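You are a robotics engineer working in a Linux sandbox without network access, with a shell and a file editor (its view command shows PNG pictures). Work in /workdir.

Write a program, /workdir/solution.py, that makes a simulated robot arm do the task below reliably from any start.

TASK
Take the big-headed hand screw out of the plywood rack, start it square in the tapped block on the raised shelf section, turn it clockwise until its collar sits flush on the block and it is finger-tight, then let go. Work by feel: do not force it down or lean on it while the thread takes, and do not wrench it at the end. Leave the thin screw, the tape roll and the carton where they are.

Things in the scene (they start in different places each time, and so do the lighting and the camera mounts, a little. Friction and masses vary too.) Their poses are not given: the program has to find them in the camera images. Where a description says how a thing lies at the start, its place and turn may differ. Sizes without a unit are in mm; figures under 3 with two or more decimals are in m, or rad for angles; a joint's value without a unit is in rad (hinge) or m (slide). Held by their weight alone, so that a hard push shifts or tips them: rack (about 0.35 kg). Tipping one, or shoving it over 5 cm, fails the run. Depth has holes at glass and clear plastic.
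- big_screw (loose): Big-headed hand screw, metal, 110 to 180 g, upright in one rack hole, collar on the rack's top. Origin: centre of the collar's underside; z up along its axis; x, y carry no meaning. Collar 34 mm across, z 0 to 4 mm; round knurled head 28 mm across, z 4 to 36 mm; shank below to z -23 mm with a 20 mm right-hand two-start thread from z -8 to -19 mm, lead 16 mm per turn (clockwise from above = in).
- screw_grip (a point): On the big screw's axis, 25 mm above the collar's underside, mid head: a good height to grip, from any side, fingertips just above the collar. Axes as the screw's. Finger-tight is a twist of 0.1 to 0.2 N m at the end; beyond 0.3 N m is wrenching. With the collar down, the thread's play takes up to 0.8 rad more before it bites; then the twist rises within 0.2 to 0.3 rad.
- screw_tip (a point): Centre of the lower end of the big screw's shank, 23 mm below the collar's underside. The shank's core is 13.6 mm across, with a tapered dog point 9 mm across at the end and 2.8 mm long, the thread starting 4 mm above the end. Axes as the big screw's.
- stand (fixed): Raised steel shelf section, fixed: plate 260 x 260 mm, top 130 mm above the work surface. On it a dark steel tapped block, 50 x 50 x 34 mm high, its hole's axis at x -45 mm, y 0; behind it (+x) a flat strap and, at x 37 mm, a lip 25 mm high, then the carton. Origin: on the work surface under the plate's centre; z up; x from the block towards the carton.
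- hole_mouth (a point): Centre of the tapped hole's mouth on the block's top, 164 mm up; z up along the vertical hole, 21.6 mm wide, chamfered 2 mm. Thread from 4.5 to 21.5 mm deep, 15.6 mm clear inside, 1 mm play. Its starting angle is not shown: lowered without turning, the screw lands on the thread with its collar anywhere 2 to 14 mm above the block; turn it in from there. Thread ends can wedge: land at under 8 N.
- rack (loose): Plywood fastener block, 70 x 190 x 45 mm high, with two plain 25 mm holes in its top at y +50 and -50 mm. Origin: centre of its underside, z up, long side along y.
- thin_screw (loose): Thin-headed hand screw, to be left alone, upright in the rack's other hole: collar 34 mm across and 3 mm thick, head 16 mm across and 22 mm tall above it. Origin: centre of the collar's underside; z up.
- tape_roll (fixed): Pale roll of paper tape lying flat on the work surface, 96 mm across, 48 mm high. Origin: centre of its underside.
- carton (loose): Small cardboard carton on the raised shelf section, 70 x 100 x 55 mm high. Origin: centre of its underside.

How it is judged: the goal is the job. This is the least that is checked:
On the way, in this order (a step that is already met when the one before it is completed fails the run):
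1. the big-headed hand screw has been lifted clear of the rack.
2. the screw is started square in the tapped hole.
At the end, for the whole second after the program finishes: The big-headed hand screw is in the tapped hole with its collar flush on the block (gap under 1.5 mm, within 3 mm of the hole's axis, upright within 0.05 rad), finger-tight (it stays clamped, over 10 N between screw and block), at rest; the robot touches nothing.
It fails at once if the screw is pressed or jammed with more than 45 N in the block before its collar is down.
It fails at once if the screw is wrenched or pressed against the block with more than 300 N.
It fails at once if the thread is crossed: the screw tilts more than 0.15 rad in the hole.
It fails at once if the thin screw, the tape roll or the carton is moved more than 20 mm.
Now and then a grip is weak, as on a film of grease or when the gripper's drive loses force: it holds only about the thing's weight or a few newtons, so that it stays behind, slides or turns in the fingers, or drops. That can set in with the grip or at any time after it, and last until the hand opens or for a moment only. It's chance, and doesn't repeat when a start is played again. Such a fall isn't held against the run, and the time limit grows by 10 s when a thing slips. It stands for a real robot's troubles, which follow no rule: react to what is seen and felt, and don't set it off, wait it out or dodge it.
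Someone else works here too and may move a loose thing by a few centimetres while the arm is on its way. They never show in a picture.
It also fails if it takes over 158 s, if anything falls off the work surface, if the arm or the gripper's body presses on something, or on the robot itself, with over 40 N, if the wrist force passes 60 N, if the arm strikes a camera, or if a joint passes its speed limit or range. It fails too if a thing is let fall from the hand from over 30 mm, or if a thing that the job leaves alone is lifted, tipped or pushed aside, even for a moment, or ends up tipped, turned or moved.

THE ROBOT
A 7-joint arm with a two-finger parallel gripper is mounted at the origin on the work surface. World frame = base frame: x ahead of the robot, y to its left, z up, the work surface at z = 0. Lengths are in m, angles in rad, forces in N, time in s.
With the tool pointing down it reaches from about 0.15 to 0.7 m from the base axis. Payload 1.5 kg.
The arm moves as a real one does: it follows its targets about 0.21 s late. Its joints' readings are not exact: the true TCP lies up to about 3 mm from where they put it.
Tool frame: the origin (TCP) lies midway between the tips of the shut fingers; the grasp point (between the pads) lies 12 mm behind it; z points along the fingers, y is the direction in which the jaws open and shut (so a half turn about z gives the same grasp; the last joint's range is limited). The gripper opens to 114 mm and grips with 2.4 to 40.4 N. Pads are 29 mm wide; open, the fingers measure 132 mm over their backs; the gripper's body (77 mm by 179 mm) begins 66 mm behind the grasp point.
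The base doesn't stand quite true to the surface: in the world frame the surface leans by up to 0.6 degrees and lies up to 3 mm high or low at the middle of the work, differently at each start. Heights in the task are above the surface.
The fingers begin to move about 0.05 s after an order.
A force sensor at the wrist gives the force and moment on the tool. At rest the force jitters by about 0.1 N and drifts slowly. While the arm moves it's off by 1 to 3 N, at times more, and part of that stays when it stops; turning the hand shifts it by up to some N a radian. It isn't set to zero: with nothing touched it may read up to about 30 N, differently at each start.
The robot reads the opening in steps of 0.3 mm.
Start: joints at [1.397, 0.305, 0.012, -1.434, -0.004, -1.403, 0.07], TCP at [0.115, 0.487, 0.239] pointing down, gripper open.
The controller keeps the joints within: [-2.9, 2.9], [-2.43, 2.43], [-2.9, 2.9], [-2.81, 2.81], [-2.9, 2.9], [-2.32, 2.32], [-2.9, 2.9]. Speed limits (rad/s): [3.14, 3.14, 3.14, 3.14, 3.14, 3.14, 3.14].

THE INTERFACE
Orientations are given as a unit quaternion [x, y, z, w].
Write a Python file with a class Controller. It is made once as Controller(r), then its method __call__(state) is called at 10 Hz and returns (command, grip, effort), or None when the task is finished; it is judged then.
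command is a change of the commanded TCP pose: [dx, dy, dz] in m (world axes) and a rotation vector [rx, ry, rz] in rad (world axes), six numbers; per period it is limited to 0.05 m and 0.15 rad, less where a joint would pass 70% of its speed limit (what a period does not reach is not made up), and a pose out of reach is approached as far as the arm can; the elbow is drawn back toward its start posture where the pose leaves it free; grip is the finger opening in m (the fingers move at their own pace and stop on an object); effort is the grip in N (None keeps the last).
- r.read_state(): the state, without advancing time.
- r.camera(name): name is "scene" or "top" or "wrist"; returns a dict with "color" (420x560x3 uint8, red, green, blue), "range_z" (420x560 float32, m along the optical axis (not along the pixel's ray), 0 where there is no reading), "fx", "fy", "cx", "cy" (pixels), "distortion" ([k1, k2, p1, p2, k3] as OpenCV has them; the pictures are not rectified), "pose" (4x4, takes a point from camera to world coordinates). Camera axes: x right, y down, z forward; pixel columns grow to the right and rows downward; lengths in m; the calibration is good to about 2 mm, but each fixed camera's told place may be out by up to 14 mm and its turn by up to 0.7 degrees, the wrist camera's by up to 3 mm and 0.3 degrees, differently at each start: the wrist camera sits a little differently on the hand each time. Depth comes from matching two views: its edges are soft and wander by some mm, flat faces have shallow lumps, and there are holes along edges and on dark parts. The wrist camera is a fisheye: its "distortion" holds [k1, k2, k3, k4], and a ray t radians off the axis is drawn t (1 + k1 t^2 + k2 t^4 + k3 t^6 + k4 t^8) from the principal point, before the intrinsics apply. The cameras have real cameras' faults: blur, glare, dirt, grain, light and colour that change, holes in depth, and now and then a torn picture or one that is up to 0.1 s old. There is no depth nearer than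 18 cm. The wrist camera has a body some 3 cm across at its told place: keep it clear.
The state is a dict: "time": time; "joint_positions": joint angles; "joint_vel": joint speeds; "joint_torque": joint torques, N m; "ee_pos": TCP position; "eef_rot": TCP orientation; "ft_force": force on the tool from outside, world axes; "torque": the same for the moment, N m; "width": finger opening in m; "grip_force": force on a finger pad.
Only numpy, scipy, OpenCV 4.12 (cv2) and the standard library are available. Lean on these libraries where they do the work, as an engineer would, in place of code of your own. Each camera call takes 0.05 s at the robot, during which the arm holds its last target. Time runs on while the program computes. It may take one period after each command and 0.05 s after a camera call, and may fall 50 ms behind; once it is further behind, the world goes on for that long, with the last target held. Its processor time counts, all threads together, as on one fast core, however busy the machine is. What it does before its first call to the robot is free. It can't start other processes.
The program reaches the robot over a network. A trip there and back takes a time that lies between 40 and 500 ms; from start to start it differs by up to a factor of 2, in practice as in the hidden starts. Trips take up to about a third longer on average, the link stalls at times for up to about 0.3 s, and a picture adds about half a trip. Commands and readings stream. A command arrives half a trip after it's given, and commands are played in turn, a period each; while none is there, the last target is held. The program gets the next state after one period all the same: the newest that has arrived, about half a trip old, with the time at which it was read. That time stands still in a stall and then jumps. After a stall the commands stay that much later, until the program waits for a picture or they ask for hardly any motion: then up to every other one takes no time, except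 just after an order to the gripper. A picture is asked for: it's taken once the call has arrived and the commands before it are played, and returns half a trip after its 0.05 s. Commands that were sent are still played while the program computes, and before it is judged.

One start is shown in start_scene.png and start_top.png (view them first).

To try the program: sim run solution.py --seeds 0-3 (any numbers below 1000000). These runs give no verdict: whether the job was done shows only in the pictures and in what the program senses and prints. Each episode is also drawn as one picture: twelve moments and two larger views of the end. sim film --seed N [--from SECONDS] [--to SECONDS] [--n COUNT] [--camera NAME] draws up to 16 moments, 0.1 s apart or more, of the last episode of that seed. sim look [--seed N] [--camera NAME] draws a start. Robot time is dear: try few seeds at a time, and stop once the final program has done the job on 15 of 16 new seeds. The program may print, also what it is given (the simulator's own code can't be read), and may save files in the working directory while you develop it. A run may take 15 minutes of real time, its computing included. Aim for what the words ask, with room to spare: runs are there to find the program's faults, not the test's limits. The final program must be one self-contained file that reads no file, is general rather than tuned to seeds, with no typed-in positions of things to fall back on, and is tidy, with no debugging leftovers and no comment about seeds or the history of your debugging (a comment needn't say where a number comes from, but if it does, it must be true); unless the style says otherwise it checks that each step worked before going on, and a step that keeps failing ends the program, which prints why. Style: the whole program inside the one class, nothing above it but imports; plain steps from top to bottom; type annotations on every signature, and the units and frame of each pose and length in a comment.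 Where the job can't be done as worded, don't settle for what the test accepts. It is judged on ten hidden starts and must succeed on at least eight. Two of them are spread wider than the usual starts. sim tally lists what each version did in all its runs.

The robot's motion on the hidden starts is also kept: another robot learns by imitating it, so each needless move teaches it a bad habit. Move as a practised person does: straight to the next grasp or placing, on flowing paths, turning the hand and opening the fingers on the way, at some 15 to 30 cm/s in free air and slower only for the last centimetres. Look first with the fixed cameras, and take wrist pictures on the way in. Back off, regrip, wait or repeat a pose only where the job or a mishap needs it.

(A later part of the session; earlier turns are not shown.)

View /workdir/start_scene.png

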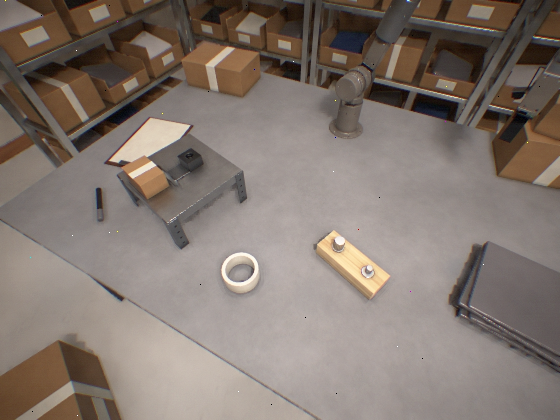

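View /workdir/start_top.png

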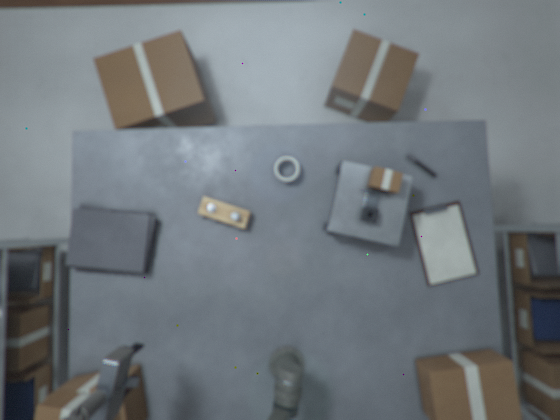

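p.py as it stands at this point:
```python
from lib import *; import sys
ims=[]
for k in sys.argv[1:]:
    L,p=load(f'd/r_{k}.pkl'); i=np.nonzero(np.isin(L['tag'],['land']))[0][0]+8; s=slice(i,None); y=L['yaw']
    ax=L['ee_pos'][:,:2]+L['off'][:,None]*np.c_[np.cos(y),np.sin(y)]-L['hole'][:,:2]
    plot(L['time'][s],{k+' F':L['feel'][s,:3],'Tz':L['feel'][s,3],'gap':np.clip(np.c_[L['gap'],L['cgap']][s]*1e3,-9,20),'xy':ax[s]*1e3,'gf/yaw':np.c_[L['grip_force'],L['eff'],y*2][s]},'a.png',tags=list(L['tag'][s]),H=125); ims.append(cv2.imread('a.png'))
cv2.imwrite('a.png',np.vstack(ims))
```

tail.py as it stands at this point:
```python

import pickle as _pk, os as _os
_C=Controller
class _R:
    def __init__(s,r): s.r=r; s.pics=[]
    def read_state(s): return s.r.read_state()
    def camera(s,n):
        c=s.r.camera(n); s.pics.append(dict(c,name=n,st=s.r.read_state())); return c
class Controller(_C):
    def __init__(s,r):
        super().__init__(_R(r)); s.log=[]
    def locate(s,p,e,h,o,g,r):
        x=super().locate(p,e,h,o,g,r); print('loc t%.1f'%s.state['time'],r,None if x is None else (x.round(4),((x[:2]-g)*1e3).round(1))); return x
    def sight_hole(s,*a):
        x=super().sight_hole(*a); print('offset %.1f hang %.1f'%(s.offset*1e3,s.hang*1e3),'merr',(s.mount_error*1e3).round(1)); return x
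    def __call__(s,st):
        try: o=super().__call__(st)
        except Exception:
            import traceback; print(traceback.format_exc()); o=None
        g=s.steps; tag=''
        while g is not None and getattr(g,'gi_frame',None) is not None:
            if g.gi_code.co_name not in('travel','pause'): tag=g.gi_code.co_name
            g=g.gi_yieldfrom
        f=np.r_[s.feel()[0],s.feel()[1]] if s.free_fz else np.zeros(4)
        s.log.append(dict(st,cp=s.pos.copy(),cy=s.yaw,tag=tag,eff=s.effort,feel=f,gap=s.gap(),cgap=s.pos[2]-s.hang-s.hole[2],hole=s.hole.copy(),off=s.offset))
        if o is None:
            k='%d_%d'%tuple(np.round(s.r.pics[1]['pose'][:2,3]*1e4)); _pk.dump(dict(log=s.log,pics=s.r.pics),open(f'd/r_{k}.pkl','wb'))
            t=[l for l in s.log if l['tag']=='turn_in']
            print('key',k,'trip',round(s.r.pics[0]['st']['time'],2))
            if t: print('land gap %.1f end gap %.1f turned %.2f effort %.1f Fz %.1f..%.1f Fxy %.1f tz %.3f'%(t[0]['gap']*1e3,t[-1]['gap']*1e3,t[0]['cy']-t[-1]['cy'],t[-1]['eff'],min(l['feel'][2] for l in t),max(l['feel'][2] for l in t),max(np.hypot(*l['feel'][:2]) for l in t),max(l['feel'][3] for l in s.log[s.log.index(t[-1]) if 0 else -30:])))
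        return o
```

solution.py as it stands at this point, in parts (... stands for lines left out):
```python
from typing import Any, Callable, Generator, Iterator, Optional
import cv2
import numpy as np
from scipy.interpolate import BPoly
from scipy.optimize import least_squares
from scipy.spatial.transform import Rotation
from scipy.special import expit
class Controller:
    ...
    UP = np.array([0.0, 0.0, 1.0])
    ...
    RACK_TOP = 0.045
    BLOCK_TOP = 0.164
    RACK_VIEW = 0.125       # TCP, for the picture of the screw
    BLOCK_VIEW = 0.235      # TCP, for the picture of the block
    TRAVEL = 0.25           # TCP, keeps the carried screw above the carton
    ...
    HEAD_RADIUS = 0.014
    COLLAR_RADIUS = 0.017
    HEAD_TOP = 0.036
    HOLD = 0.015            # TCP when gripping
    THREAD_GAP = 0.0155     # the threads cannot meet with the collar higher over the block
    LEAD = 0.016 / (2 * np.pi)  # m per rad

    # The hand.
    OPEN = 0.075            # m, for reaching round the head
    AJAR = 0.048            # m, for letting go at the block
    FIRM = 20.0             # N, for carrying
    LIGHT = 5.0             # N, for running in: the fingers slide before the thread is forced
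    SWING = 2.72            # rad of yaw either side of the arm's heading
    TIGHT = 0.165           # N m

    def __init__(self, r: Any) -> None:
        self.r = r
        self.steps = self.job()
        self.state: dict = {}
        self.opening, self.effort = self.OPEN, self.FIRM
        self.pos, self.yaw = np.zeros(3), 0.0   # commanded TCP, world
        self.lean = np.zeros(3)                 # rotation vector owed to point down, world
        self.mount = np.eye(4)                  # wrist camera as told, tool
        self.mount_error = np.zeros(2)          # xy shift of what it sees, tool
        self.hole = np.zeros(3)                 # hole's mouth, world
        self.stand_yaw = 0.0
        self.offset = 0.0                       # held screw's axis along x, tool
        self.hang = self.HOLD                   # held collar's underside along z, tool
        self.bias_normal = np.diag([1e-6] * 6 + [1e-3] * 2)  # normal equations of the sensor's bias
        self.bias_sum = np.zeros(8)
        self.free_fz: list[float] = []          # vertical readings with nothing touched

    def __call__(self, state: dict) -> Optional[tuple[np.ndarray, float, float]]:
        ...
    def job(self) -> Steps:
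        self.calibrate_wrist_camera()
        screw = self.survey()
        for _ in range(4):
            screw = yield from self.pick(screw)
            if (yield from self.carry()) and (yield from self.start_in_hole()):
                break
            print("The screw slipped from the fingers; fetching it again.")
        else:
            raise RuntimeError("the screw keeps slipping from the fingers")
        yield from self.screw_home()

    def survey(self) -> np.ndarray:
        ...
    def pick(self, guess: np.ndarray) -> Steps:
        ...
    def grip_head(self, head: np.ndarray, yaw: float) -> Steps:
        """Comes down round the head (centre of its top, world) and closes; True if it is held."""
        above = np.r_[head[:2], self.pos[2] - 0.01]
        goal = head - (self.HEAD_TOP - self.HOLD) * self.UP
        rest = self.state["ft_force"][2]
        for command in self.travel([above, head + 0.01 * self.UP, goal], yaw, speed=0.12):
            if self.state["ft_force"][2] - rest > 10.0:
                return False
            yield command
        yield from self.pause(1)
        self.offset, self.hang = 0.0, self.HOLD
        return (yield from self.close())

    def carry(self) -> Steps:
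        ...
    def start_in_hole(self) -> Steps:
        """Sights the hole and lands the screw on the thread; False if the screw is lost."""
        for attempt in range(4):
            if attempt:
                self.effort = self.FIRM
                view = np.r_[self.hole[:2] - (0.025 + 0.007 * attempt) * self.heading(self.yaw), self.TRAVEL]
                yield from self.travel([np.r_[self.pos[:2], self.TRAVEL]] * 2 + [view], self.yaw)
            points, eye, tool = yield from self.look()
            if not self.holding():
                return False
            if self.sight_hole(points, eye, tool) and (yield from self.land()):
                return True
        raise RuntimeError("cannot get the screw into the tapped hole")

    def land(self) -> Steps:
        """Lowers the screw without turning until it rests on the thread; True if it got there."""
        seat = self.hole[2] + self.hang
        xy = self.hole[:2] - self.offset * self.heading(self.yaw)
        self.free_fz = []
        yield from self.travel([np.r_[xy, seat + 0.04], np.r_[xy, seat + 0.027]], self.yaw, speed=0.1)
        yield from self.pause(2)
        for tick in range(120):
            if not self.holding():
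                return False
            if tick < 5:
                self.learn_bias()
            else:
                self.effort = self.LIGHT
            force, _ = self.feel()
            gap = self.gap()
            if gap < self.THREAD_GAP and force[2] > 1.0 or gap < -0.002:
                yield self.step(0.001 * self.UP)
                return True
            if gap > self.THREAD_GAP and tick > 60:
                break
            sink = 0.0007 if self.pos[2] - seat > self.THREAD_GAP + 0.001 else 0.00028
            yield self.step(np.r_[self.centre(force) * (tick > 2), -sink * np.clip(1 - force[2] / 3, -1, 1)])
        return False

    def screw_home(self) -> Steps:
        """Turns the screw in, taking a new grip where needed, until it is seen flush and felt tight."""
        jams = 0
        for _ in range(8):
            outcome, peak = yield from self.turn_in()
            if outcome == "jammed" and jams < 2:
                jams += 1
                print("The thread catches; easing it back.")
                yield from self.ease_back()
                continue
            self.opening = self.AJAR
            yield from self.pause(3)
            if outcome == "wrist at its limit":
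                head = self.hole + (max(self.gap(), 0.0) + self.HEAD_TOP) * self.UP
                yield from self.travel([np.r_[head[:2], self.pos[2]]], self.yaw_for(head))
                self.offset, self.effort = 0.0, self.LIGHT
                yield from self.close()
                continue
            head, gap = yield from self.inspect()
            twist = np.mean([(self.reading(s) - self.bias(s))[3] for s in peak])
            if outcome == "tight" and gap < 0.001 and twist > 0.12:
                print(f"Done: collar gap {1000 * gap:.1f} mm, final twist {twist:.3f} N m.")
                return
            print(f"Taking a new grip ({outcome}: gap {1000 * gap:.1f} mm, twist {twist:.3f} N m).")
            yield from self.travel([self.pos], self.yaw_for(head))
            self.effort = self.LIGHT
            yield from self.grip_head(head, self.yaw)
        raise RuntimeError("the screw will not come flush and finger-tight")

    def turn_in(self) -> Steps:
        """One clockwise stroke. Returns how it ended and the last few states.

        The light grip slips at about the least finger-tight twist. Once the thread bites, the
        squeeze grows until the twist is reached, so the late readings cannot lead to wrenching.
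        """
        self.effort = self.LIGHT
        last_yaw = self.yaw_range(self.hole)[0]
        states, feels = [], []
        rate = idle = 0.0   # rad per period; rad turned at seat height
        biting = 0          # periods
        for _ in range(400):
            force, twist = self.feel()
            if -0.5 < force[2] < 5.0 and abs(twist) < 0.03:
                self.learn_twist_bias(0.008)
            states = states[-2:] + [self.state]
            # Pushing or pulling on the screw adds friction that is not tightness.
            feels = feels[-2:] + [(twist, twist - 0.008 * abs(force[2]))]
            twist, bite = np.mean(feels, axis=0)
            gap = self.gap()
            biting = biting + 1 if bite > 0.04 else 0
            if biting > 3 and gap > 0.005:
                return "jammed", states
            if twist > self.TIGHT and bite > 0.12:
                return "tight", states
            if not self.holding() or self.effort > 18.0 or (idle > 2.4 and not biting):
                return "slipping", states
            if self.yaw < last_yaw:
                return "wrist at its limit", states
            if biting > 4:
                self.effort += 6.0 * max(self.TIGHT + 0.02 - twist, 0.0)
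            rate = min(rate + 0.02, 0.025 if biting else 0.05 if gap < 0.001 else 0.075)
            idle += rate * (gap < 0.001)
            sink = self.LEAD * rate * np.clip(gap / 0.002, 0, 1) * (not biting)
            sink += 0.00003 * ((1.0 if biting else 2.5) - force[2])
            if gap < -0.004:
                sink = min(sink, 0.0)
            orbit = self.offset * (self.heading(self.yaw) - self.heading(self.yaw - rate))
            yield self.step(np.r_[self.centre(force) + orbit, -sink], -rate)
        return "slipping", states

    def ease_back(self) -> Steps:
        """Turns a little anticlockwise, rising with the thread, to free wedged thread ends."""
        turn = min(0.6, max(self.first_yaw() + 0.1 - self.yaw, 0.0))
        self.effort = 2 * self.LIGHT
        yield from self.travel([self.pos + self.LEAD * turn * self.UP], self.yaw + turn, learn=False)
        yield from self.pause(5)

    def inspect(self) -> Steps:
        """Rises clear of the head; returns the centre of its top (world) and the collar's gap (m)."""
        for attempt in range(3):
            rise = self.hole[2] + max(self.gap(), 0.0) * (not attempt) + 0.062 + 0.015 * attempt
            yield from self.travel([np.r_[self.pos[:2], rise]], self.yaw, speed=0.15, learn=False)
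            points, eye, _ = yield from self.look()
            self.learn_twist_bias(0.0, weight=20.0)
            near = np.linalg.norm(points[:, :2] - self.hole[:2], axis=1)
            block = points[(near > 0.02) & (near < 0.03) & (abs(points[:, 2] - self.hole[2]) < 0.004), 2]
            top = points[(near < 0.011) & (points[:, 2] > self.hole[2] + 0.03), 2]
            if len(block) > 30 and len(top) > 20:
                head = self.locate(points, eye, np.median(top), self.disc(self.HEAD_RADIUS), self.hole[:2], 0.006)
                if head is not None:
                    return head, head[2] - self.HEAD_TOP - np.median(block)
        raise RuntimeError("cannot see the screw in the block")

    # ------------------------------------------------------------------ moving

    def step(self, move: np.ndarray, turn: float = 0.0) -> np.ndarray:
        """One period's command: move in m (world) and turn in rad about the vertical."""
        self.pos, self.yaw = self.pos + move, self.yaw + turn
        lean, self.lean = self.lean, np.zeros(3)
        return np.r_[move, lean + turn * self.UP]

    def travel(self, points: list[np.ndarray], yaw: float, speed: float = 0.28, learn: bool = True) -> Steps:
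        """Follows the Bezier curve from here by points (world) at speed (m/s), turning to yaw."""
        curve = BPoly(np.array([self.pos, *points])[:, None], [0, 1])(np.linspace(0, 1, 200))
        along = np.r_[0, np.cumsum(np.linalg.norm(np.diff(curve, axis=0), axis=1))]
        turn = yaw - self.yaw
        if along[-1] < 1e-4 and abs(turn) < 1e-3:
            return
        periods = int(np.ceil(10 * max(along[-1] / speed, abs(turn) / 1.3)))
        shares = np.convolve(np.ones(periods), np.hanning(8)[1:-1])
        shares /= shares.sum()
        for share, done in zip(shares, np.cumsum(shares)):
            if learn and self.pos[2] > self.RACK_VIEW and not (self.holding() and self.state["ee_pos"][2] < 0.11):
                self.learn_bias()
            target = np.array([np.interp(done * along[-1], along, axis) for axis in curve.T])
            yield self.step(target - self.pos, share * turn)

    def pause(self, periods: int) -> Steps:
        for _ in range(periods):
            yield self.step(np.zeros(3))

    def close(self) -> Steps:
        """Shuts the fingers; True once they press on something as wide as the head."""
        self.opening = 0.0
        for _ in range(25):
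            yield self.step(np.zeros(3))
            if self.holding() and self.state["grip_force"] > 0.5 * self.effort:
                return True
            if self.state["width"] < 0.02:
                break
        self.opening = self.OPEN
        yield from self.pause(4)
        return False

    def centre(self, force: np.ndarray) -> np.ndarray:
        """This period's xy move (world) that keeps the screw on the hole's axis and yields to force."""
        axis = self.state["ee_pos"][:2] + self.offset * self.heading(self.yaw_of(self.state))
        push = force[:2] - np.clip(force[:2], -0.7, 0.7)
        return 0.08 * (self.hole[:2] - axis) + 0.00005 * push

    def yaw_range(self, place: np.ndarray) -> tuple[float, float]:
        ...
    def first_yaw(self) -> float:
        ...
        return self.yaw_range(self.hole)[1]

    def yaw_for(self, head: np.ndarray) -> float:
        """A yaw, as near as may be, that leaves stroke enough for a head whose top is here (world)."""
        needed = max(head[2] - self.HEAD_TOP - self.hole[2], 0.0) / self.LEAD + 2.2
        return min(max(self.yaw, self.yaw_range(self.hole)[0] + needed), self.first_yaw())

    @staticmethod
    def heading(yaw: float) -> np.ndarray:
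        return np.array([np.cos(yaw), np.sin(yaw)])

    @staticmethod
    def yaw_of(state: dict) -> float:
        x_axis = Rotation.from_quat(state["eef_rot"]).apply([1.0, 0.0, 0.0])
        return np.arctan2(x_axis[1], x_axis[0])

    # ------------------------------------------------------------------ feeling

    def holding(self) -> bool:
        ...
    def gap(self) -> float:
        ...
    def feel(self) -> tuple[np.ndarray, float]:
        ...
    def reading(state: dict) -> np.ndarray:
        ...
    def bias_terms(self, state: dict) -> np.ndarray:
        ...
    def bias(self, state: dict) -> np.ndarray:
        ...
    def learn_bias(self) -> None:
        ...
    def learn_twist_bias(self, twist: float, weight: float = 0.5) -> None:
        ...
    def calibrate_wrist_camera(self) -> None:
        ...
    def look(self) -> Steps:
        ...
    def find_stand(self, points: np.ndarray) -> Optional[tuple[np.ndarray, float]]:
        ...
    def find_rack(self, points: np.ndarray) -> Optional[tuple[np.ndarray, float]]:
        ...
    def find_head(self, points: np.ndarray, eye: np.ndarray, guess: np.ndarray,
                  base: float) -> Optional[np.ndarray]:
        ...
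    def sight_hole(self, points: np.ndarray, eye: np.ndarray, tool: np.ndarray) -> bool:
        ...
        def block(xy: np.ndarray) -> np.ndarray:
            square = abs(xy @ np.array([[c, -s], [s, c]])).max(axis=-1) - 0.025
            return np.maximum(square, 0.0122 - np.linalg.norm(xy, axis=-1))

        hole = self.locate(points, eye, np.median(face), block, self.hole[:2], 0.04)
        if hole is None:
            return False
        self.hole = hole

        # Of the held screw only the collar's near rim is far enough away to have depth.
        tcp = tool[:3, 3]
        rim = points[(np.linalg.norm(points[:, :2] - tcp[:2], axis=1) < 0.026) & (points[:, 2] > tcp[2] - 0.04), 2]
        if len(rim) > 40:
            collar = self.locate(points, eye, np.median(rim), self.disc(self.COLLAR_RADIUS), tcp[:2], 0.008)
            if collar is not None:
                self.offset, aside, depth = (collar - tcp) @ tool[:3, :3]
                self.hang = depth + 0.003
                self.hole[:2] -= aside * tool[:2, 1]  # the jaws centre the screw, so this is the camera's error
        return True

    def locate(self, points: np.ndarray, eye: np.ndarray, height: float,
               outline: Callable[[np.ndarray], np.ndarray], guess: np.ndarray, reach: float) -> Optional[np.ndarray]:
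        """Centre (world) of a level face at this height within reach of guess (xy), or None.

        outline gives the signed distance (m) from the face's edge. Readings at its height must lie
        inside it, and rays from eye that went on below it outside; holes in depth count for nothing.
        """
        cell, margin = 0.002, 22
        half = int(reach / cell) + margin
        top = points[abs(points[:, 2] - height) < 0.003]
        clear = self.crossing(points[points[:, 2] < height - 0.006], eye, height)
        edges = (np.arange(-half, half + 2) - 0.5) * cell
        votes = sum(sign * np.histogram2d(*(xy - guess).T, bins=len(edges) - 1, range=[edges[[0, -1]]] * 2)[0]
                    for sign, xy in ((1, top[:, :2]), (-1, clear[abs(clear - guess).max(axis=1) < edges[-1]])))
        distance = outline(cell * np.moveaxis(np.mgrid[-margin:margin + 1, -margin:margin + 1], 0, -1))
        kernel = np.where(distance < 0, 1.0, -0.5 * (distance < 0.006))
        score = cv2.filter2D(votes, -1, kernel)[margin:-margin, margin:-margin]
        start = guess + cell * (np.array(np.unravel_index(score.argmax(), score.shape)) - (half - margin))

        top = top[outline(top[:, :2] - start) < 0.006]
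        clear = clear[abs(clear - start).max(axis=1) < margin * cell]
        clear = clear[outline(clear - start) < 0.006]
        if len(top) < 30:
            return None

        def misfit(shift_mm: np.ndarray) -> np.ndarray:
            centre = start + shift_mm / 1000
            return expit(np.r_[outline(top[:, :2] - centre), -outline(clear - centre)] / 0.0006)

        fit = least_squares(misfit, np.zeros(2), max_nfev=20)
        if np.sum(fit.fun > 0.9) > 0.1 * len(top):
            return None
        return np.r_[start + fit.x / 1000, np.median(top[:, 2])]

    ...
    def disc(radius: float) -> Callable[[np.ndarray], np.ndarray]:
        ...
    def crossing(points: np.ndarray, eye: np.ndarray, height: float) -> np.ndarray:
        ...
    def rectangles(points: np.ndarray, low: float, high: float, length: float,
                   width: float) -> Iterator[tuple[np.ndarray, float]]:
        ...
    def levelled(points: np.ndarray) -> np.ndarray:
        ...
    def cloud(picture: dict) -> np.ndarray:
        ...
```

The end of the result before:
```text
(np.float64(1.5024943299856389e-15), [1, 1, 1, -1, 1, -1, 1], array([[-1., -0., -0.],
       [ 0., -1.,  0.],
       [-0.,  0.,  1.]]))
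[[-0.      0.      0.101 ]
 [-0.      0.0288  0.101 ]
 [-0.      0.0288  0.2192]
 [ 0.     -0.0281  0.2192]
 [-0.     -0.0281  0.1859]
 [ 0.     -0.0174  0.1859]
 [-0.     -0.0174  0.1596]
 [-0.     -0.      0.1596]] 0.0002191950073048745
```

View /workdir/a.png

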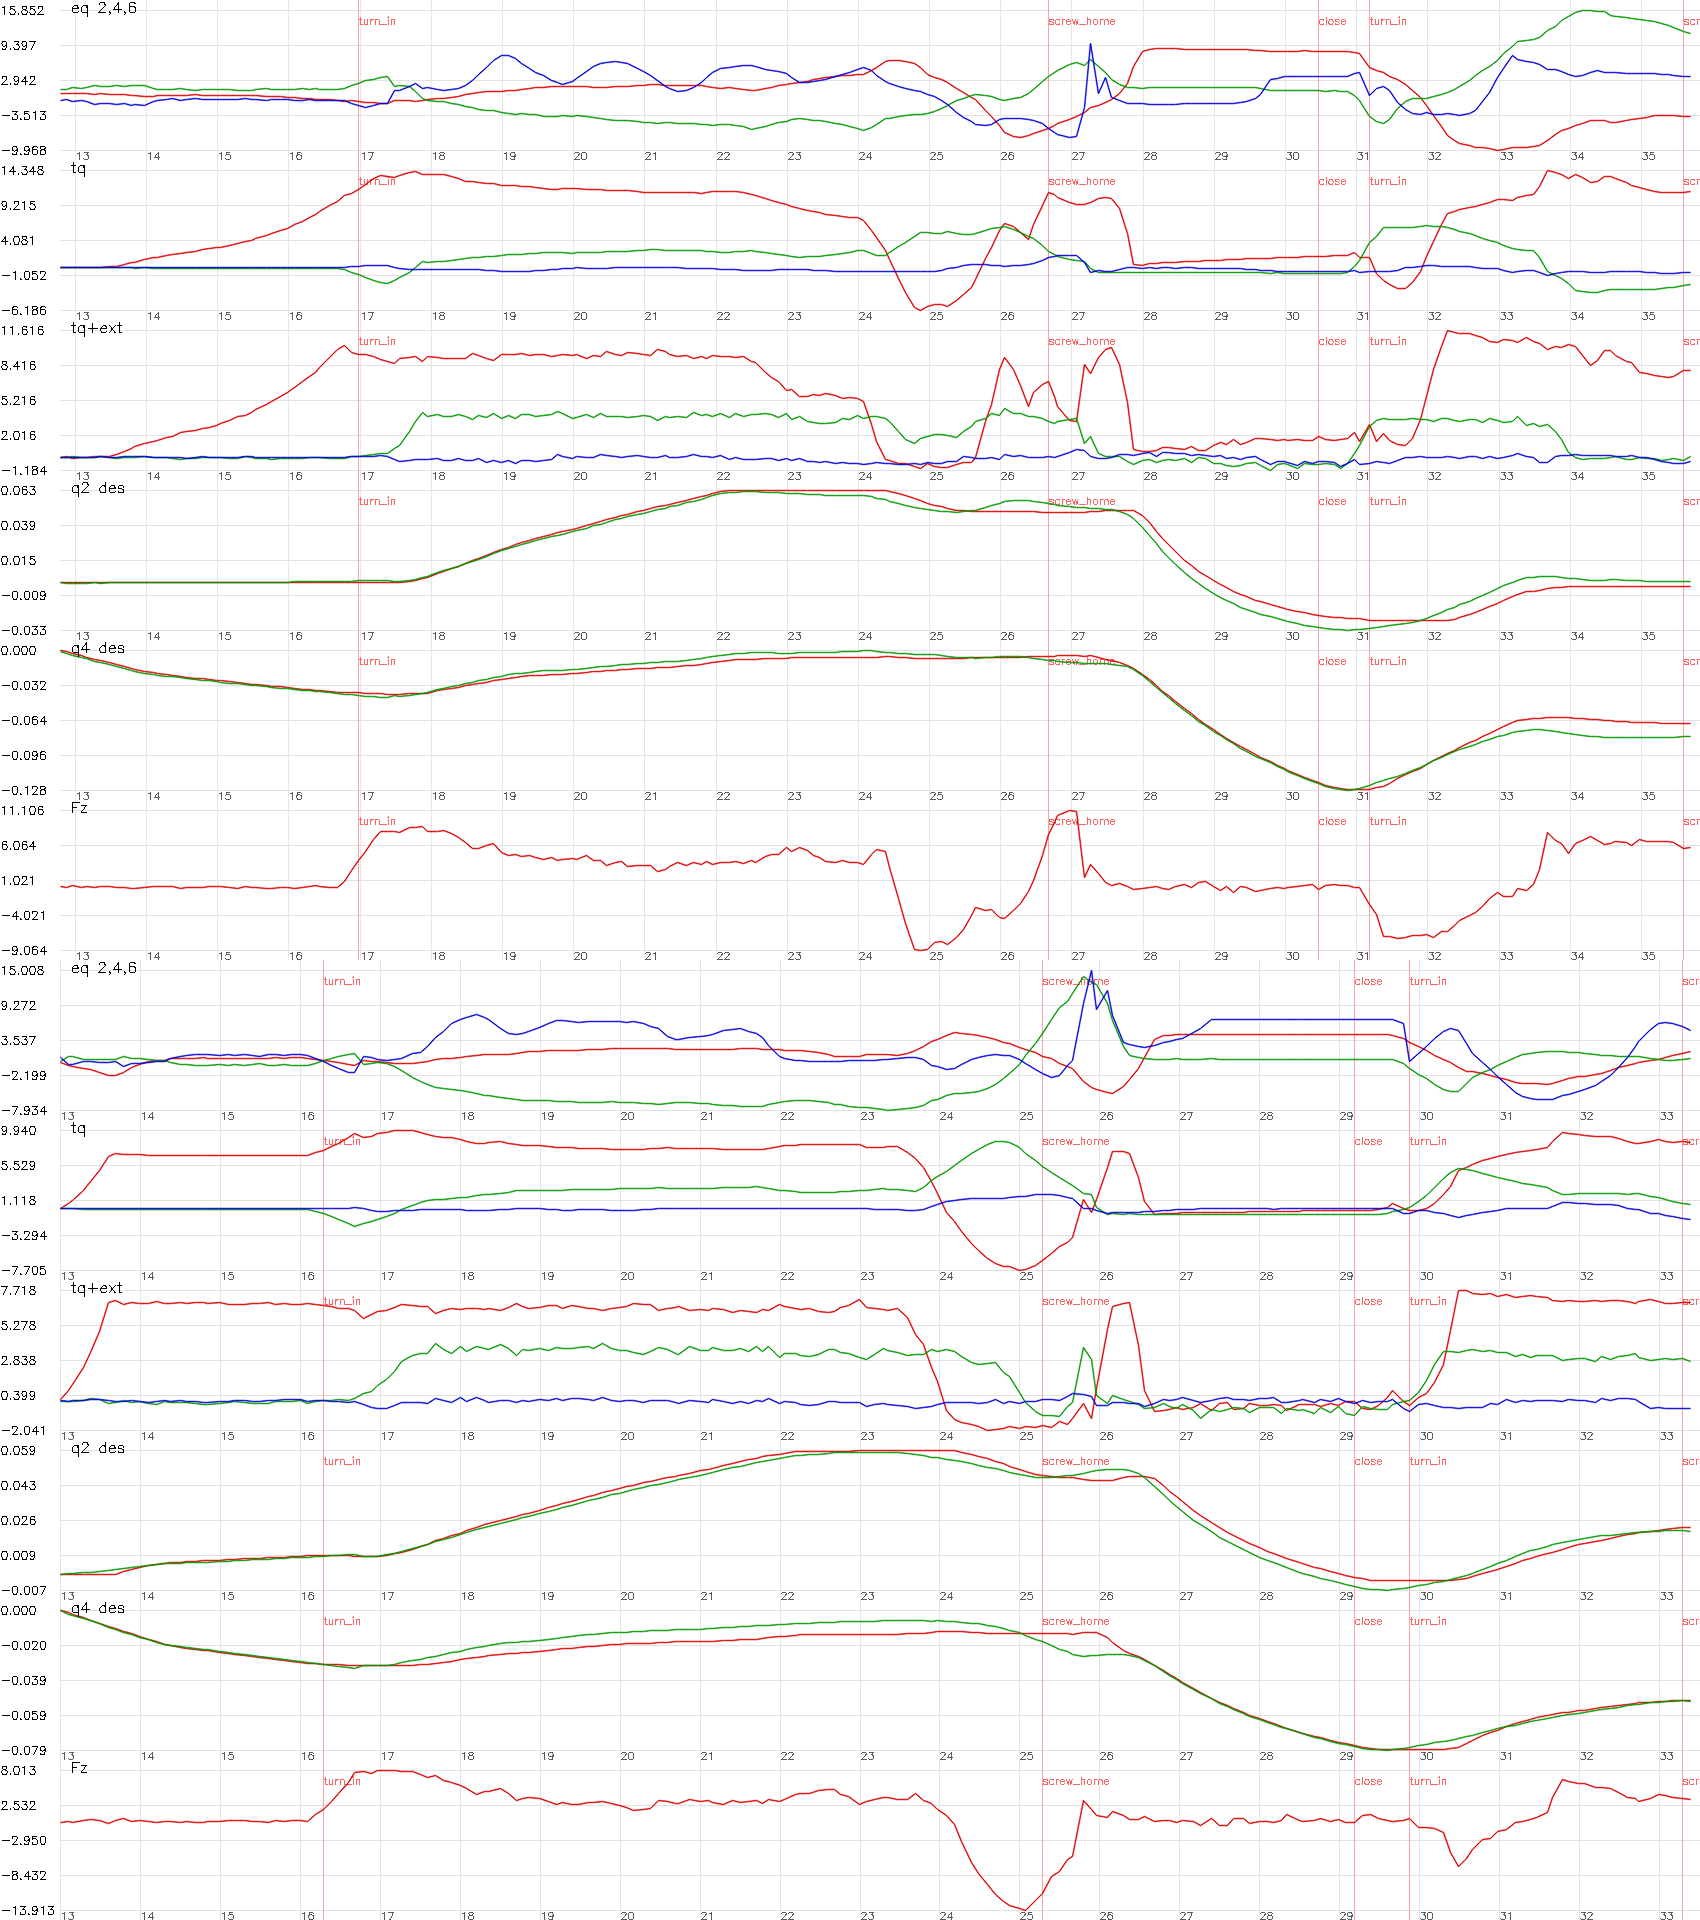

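```bash
cd /workdir; python3 - <<'E'
s=open('solution.py').read()
def rep(a,b):
    global s
    assert s.count(a)==1,a
    s=s.replace(a,b)
def between(a,b,new):
    global s
    i=s.index(a); j=s.index(b,i); s=s[:i]+new+s[j:]
between("    LIGHT = 5.0","\n    def __init__",'''    LIGHT = 4.0             # N, for running in: the fingers slide before the thread is forced
    SNUG = 8.5              # N, for tightening: the fingers slide at about finger-tight
    TIGHT = 0.15            # N m
    TURN_RATE = 0.065       # rad per period
''')
between("            if (yield from self.carry()) and","        else:\n            raise RuntimeError(\"the screw keeps",'''            if (yield from self.carry()) and (yield from self.start_in_hole()):
                break
            print("The screw slipped from the fingers.")
            if np.linalg.norm(self.pos[:2] - self.hole[:2]) < 0.01:
                seen = yield from self.inspect()
                if seen is not None and (yield from self.regrip(seen[0])):
                    break
''')
rep('''            if self.sight_hole(points, eye, tool) and (yield from self.land()):
                return True
''','''            if self.sight_hole(points, eye, tool) and (yield from self.land()):
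                return True
            if not self.holding():
                return False
''')
between("    def screw_home(","    # ------------------------------------------------------------------ moving",'''    def screw_home(self) -> Steps:
        """Turns the screw in, taking a new grip where needed, until it is seen flush and felt tight."""
        jams = 0
        for _ in range(8):
            outcome, gap, peak = yield from self.turn_in()
            if outcome == "jammed" and jams < 2:
                jams += 1
                print("The thread catches; easing it back.")
                yield from self.ease_back()
                continue
            yield from self.let_go()
            if outcome == "out of stroke":
                yield from self.wind_back(max(gap, 0.0))
                continue
            seen = yield from self.inspect()
            if seen is None:
                raise RuntimeError("cannot see the screw standing in the block")
            head, gap = seen
            twist = np.mean([(self.reading(state) - self.bias(state))[3] for state in peak])
            if outcome == "tight" and gap < 0.001 and twist > 0.125:
                print(f"Done: collar gap {1000 * gap:.1f} mm, final twist {twist:.3f} N m.")
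                return
            print(f"Taking a new grip ({outcome}: collar gap {1000 * gap:.1f} mm, twist {twist:.3f} N m).")
            if (yield from self.regrip(head)) and gap >= 0.001 and twist > 0.1:
                yield from self.ease_back()
        raise RuntimeError("the screw will not come flush and finger-tight")

    def turn_in(self) -> Steps:
        """One clockwise stroke. Returns how it ended, the collar's gap (m) and the last few states.

        Readings come too late to stop the turn in time, so the squeeze limits the twist instead.
        The turn is steady and the hand hardly ever rises, since a joint that reverses tugs at the screw.
        """
        self.effort = self.LIGHT
        states, feels = [], []
        gap = np.inf
        rate = idle = 0.0               # rad per period; rad turned with the collar down
        biting = catching = spent = 0   # periods
        for _ in range(400):
            force, twist = self.feel()
            if -0.5 < force[2] < 5.0 and abs(twist) < 0.025 and gap > 0.001:
                self.learn_twist_bias(0.008)
            states = states[-2:] + [self.state]
            # Pushing or pulling on the screw adds friction that is not tightness.
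            feels = feels[-2:] + [(twist, twist - 0.007 * abs(force[2]))]
            twist, bite = np.mean(feels, axis=0)
            gap = min(gap, self.gap())
            biting = biting + 1 if bite > 0.06 else 0
            catching = catching + 1 if twist > 0.05 and force[2] > -2.0 and gap > 0.004 else 0
            if catching > 6:
                return "jammed", gap, states
            if twist > self.TIGHT and bite > 0.12:
                return "tight", gap, states
            if not self.holding() or self.effort > 18.0 or (idle > 2.2 and not biting):
                return "slipping", gap, states
            if spent > 3:
                return "out of stroke", gap, states

            if gap < 0.001 or (gap < 0.004 and bite > 0.035):
                self.effort = max(self.effort, self.SNUG)
            if biting > 4:
                self.effort += 8.0 * max(self.TIGHT + 0.025 - twist, 0.01)
            rate = self.allowed(min(rate + 0.02, self.TURN_RATE))
            spent += rate < 0.01
            idle += rate * (gap < 0.0005)
            sink = self.LEAD * rate * np.clip((gap + 0.0005) / 0.0025, 0, 1) + 0.00002 * (3.0 - force[2])
            if force[2] < 8.0:
                sink = max(sink, 0.0) * (self.gap() > -0.005)
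            orbit = self.offset * (self.heading(self.yaw) - self.heading(self.yaw - rate))
            yield self.step(np.r_[self.centre(force, 0.03) + orbit, -sink], -rate)
        return "slipping", gap, states

    def ease_back(self) -> Steps:
        """Turns a little anticlockwise, rising with the thread, to free wedged thread ends."""
        turn = np.clip(self.first_yaw() - self.yaw, 0.0, 0.6)
        self.effort = self.SNUG
        yield from self.travel([self.pos + (0.001 + self.LEAD * turn) * self.UP], self.yaw + turn, learn=False)
        yield from self.pause(5)

    def let_go(self) -> Steps:
        """Slackens the grip while the turn runs out, so that the arm does not spring, then opens."""
        self.effort = 2.4
        for share in (0.8, 0.5, 0.2):
            yield self.step(np.r_[self.centre(self.feel()[0], 0.0), 0.0], -self.allowed(share * self.TURN_RATE))
        self.opening, self.effort = self.AJAR, self.SNUG
        yield from self.pause(2)

    def wind_back(self, gap: float) -> Steps:
        """Turns the open hand back and grips the screw, whose collar is gap (m) over the block, anew."""
        collar = self.hole + gap * self.UP
        yield from self.travel([collar + self.HOLD * self.UP], self.yaw_for(gap), learn=False)
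        self.effort = self.LIGHT
        yield from self.close(collar)

    def regrip(self, head: np.ndarray) -> Steps:
        """Grips the screw that stands in the block with its head's top at head (world); True if held."""
        self.effort = self.LIGHT
        return (yield from self.grip_head(head, self.yaw_for(head[2] - self.HEAD_TOP - self.hole[2])))

    def inspect(self) -> Steps:
        """Rises clear of the head; returns the centre of its top (world) and the collar's gap (m), or None."""
        self.opening = self.AJAR
        for rise in (0.065, 0.085):
            yield from self.travel([np.r_[self.pos[:2], self.hole[2] + rise]], self.yaw, speed=0.15, learn=False)
            points, eye, _ = yield from self.look()
            self.learn_twist_bias(0.0, weight=10.0)
            near = np.linalg.norm(points[:, :2] - self.hole[:2], axis=1)
            block = points[(near > 0.019) & (near < 0.03) & (abs(points[:, 2] - self.hole[2]) < 0.003), 2]
            top = points[(near < 0.012) & (points[:, 2] > self.hole[2] + 0.03), 2]
            if len(top) > 20:
                head = self.locate(points, eye, np.median(top), self.disc(self.HEAD_RADIUS), self.hole[:2], 0.006)
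                if head is not None:
                    return head, head[2] - self.HEAD_TOP - (np.median(block) if len(block) > 30 else self.hole[2])
        return None

''')
rep('''        self.offset, self.hang = 0.0, self.HOLD
        return (yield from self.close())''','''        return (yield from self.close(head - self.HEAD_TOP * self.UP))''')
between("    def close(self)","        self.opening = self.OPEN\n        yield from self.pause(4)",'''    def close(self, collar: np.ndarray) -> Steps:
        """Shuts the fingers on the screw whose collar's underside is at collar (world); True if held."""
        self.opening = 0.0
        for _ in range(25):
            yield self.step(np.zeros(3))
            if self.holding() and self.state["grip_force"] > 0.5 * self.effort:
                away = collar - self.state["ee_pos"]
                self.offset, self.hang = away[:2] @ self.heading(self.yaw), -away[2]
                return True
            if self.state["width"] < 0.02:
                break
''')
between("    def centre(self","    @staticmethod\n    def heading",'''    def centre(self, force: np.ndarray, gain: float) -> np.ndarray:
        """This period's xy move (world): yields to force and closes the share gain of the way to the hole's axis."""
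        axis = self.state["ee_pos"][:2] + self.offset * self.heading(self.yaw_of(self.state))
        push = force[:2] - np.clip(force[:2], -0.5, 0.5)
        return gain * (self.hole[:2] - axis) + 0.00007 * push

    @staticmethod
    def yaw_range(place: np.ndarray) -> tuple[float, float]:
        """The least and greatest yaw that the last joint allows with the TCP at place (world)."""
        arm = np.arctan2(place[1], place[0])
        return arm - 2.75, arm + 2.8

    def first_yaw(self) -> float:
        """The yaw that leaves the longest clockwise stroke at the hole."""
        return self.yaw_range(self.hole)[1]

    def yaw_for(self, gap: float) -> float:
        """The nearest yaw that leaves stroke enough to close this gap (m) under the collar and tighten."""
        needed = max(gap, 0.0) / self.LEAD + 2.0
        return min(max(self.yaw, self.yaw_range(self.hole)[0] + needed), self.first_yaw())

    def allowed(self, rate: float) -> float:
        """This clockwise rate (rad per period), tapered off at the end of the stroke."""
        return np.clip(0.5 * (self.yaw - self.yaw_range(self.hole)[0]), 0.0, rate)

''')
rep("self.centre(force) * (tick > 2)","self.centre(force, 0.08) * (tick > 2)")
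rep("self.hang = depth + 0.003","self.hang = depth + 0.004")
open('solution.py','w').write(s)
t=open('tail.py').read()
t=t.replace("    def locate(","""    def job(s):
        yield from super().job()
        if not UNDO: return
        s.tagx=1
        seen=yield from s.inspect(); s.effort=20.
        yield from s.grip_head(seen[0],s.yaw)
        yield from s.undo()
    def undo(s):
        v=[]
        for i in range(40):
            f,t=s.feel(); v.append((t,f[2])); yield s.step(np.r_[s.centre(f,0),.00002*f[2]],.012*(i>3))
        print('UNDO',np.round(np.array(v)[8::2].T,3).tolist())
    def locate(""").replace("_C=Controller","_C=Controller; UNDO=_os.path.exists('undo')")
t=t.replace("max(l['feel'][3] for l in s.log[s.log.index(t[-1]) if 0 else -30:])))","max(l['feel'][3] for l in s.log if l['time']<t[-1]['time']+1.2)),[k for k,_ in __import__('itertools').groupby(l['tag'] for l in s.log)][8:])")
open('tail.py','w').write(t)
E
touch undo; cat solution.py tail.py > dev.py; sim run dev.py --seeds 2-5 | grep -v drawn | tee out.txt; K=$(grep -o 'key [0-9_-]*' out.txt | cut -c5-); set -- $K;  python3 p.py $1 $2; cp a.png b.png; python3 p.py $3 $4
```

View /workdir/b.png

View /workdir/a.png

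```text
seed 2: ran (42.76 s, 0.07 s of it while the program computed)
  peaks (forces smoothed over 0.04 s; joint_speed as a share of its limit): {'wrist_N': 14.89, 'joint_speed': 0.41}
  printed:
    loc t6.1 0.14 (array([ 0.5926, -0.1621,  0.0767]), array([-0. , -5.3]))
    loc t11.6 0.04 (array([0.5792, 0.2436, 0.1625]), array([-0.5, -4.3]))
    loc t11.6 0.008 (array([0.6038, 0.2458, 0.226 ]), array([-0.7, -1.1]))
    offset 0.7 hang 13.7 merr [-2.2 -0. ]
    loc t33.7 0.006 (array([0.5782, 0.2441, 0.1987]), array([-1. , -0.5]))
    Done: collar gap 0.2 mm, final twist 0.162 N m.
    loc t35.2 0.006 (array([0.5782, 0.2442, 0.1986]), array([-0.9, -0.4]))
    UNDO [[0.016, -0.002, -0.095, -0.149, -0.115, -0.08, -0.046, -0.033, -0.032, -0.023, -0.03, -0.019, -0.016, -0.001, 0.005, -0.008], [5.376, 6.526, 6.744, 8.318, 8.46, 7.819, 7.601, 7.15, 6.778, 6.314, 5.676, 5.514, 4.713, 1.261, -2.344, -6.315]]
    key 5414_176 trip 0.38
    land gap 11.6 end gap -0.6 turned 4.62 effort 9.0 Fz -0.4..5.9 Fxy 4.2 tz 0.171 ['let_go', 'wind_back', 'close', 'turn_in', 'let_go', 'inspect', 'look', 'inspect', 'look', 'grip_head', 'close', 'undo', '']
seed 3: ran (36.49 s, 0.06 s of it while the program computed)
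  peaks (forces smoothed over 0.04 s; joint_speed as a share of its limit): {'wrist_N': 17.17, 'joint_speed': 0.4}
  printed:
    loc t5.2 0.14 (array([0.5541, 0.1937, 0.0779]), array([0.7, 5.9]))
    loc t11.0 0.04 (array([ 0.3835, -0.1765,  0.1585]), array([0.7, 2.3]))
    loc t11.0 0.008 (array([ 0.4012, -0.194 ,  0.2268]), array([-0.4, -0.3]))
    offset 0.1 hang 14.0 merr [-0.6 -0.9]
    loc t27.5 0.006 (array([ 0.3828, -0.1757,  0.1948]), array([-1. ,  0.4]))
    Done: collar gap 0.3 mm, final twist 0.147 N m.
    loc t29.0 0.006 (array([ 0.383 , -0.1757,  0.1948]), array([-0.9,  0.5]))
    UNDO [[0.067, 0.032, -0.116, -0.096, -0.07, -0.051, -0.048, -0.034, -0.026, -0.021, -0.008, -0.0, 0.001, -0.014, -0.03, -0.027], [2.203, 1.77, 3.485, 6.868, 8.471, 8.214, 8.065, 6.772, 6.019, 5.234, 1.952, -2.825, -6.253, -10.287, -13.673, -15.552]]
    key 5430_66 trip 0.41
    land gap 9.7 end gap -1.3 turned 5.43 effort 9.5 Fz 1.6..8.4 Fxy 1.9 tz 0.205 ['let_go', 'inspect', 'look', 'inspect', 'look', 'grip_head', 'close', 'undo', '']
seed 4: ran (45.59 s, 0.06 s of it while the program computed)
  peaks (forces smoothed over 0.04 s; joint_speed as a share of its limit): {'wrist_N': 20.14, 'joint_speed': 0.37}
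  printed:
    loc t7.4 0.14 (array([ 0.6731, -0.2003,  0.08  ]), array([ 9.8, -2. ]))
    loc t13.6 0.04 (array([0.5424, 0.2473, 0.1632]), array([10.6, -2.6]))
    loc t13.6 0.008 (array([0.5572, 0.2493, 0.2253]), array([ 0.4, -1.3]))
    offset -0.2 hang 13.9 merr [1.5 0.6]
    loc t35.8 0.006 (array([0.5412, 0.2508, 0.1993]), array([-1. ,  2.2]))
    Done: collar gap -0.1 mm, final twist 0.150 N m.
    loc t37.7 0.006 (array([0.5415, 0.2509, 0.1993]), array([-0.8,  2.3]))
    UNDO [[-0.002, -0.001, -0.009, -0.128, -0.086, -0.073, -0.059, -0.054, -0.049, -0.04, -0.034, -0.003, -0.01, -0.013, -0.027, -0.026], [5.693, 5.924, 7.045, 9.611, 9.371, 8.708, 7.75, 7.325, 6.192, 5.754, 5.149, 2.44, -1.477, -6.283, -9.945, -11.275]]
    key 5355_14 trip 0.6
    land gap 10.9 end gap -0.1 turned 4.24 effort 8.5 Fz 0.8..7.2 Fxy 5.1 tz 0.190 ['let_go', 'wind_back', 'close', 'turn_in', 'let_go', 'inspect', 'look', 'inspect', 'look', 'grip_head', 'close', 'undo', '']
seed 5: ran (38.73 s, 0.05 s of it while the program computed)
  peaks (forces smoothed over 0.04 s; joint_speed as a share of its limit): {'wrist_N': 19.7, 'joint_speed': 0.41}
  printed:
    loc t6.6 0.14 (array([0.6075, 0.1375, 0.0777]), array([0.7, 2.6]))
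    loc t12.2 0.04 (array([ 0.5483, -0.1133,  0.1587]), array([1.4, 1.6]))
    loc t12.2 0.008 (array([ 0.5671, -0.1279,  0.2253]), array([-0.6, -0.2]))
    offset 0.4 hang 16.1 merr [2.5 0.4]
    loc t29.0 0.006 (array([ 0.5482, -0.1123,  0.1949]), array([-0.3,  0.7]))
    Done: collar gap 0.1 mm, final twist 0.175 N m.
    loc t30.9 0.006 (array([ 0.5483, -0.1122,  0.1948]), array([-0.3,  0.8]))
    UNDO [[0.007, 0.014, -0.002, -0.132, -0.116, -0.059, -0.04, -0.041, -0.032, -0.017, 0.004, -0.002, -0.014, -0.014, -0.03, -0.02], [8.685, 8.931, 8.721, 8.177, 7.567, 6.61, 5.731, 5.134, 4.155, 0.805, -2.518, -5.851, -9.735, -12.819, -15.489, -17.759]]
    key 5396_118 trip 0.59
    land gap 10.3 end gap -1.8 turned 5.48 effort 8.5 Fz 0.5..8.0 Fxy 2.0 tz 0.193 ['let_go', 'inspect', 'look', 'inspect', 'look', 'grip_head', 'close', 'undo', '']
4 run
```

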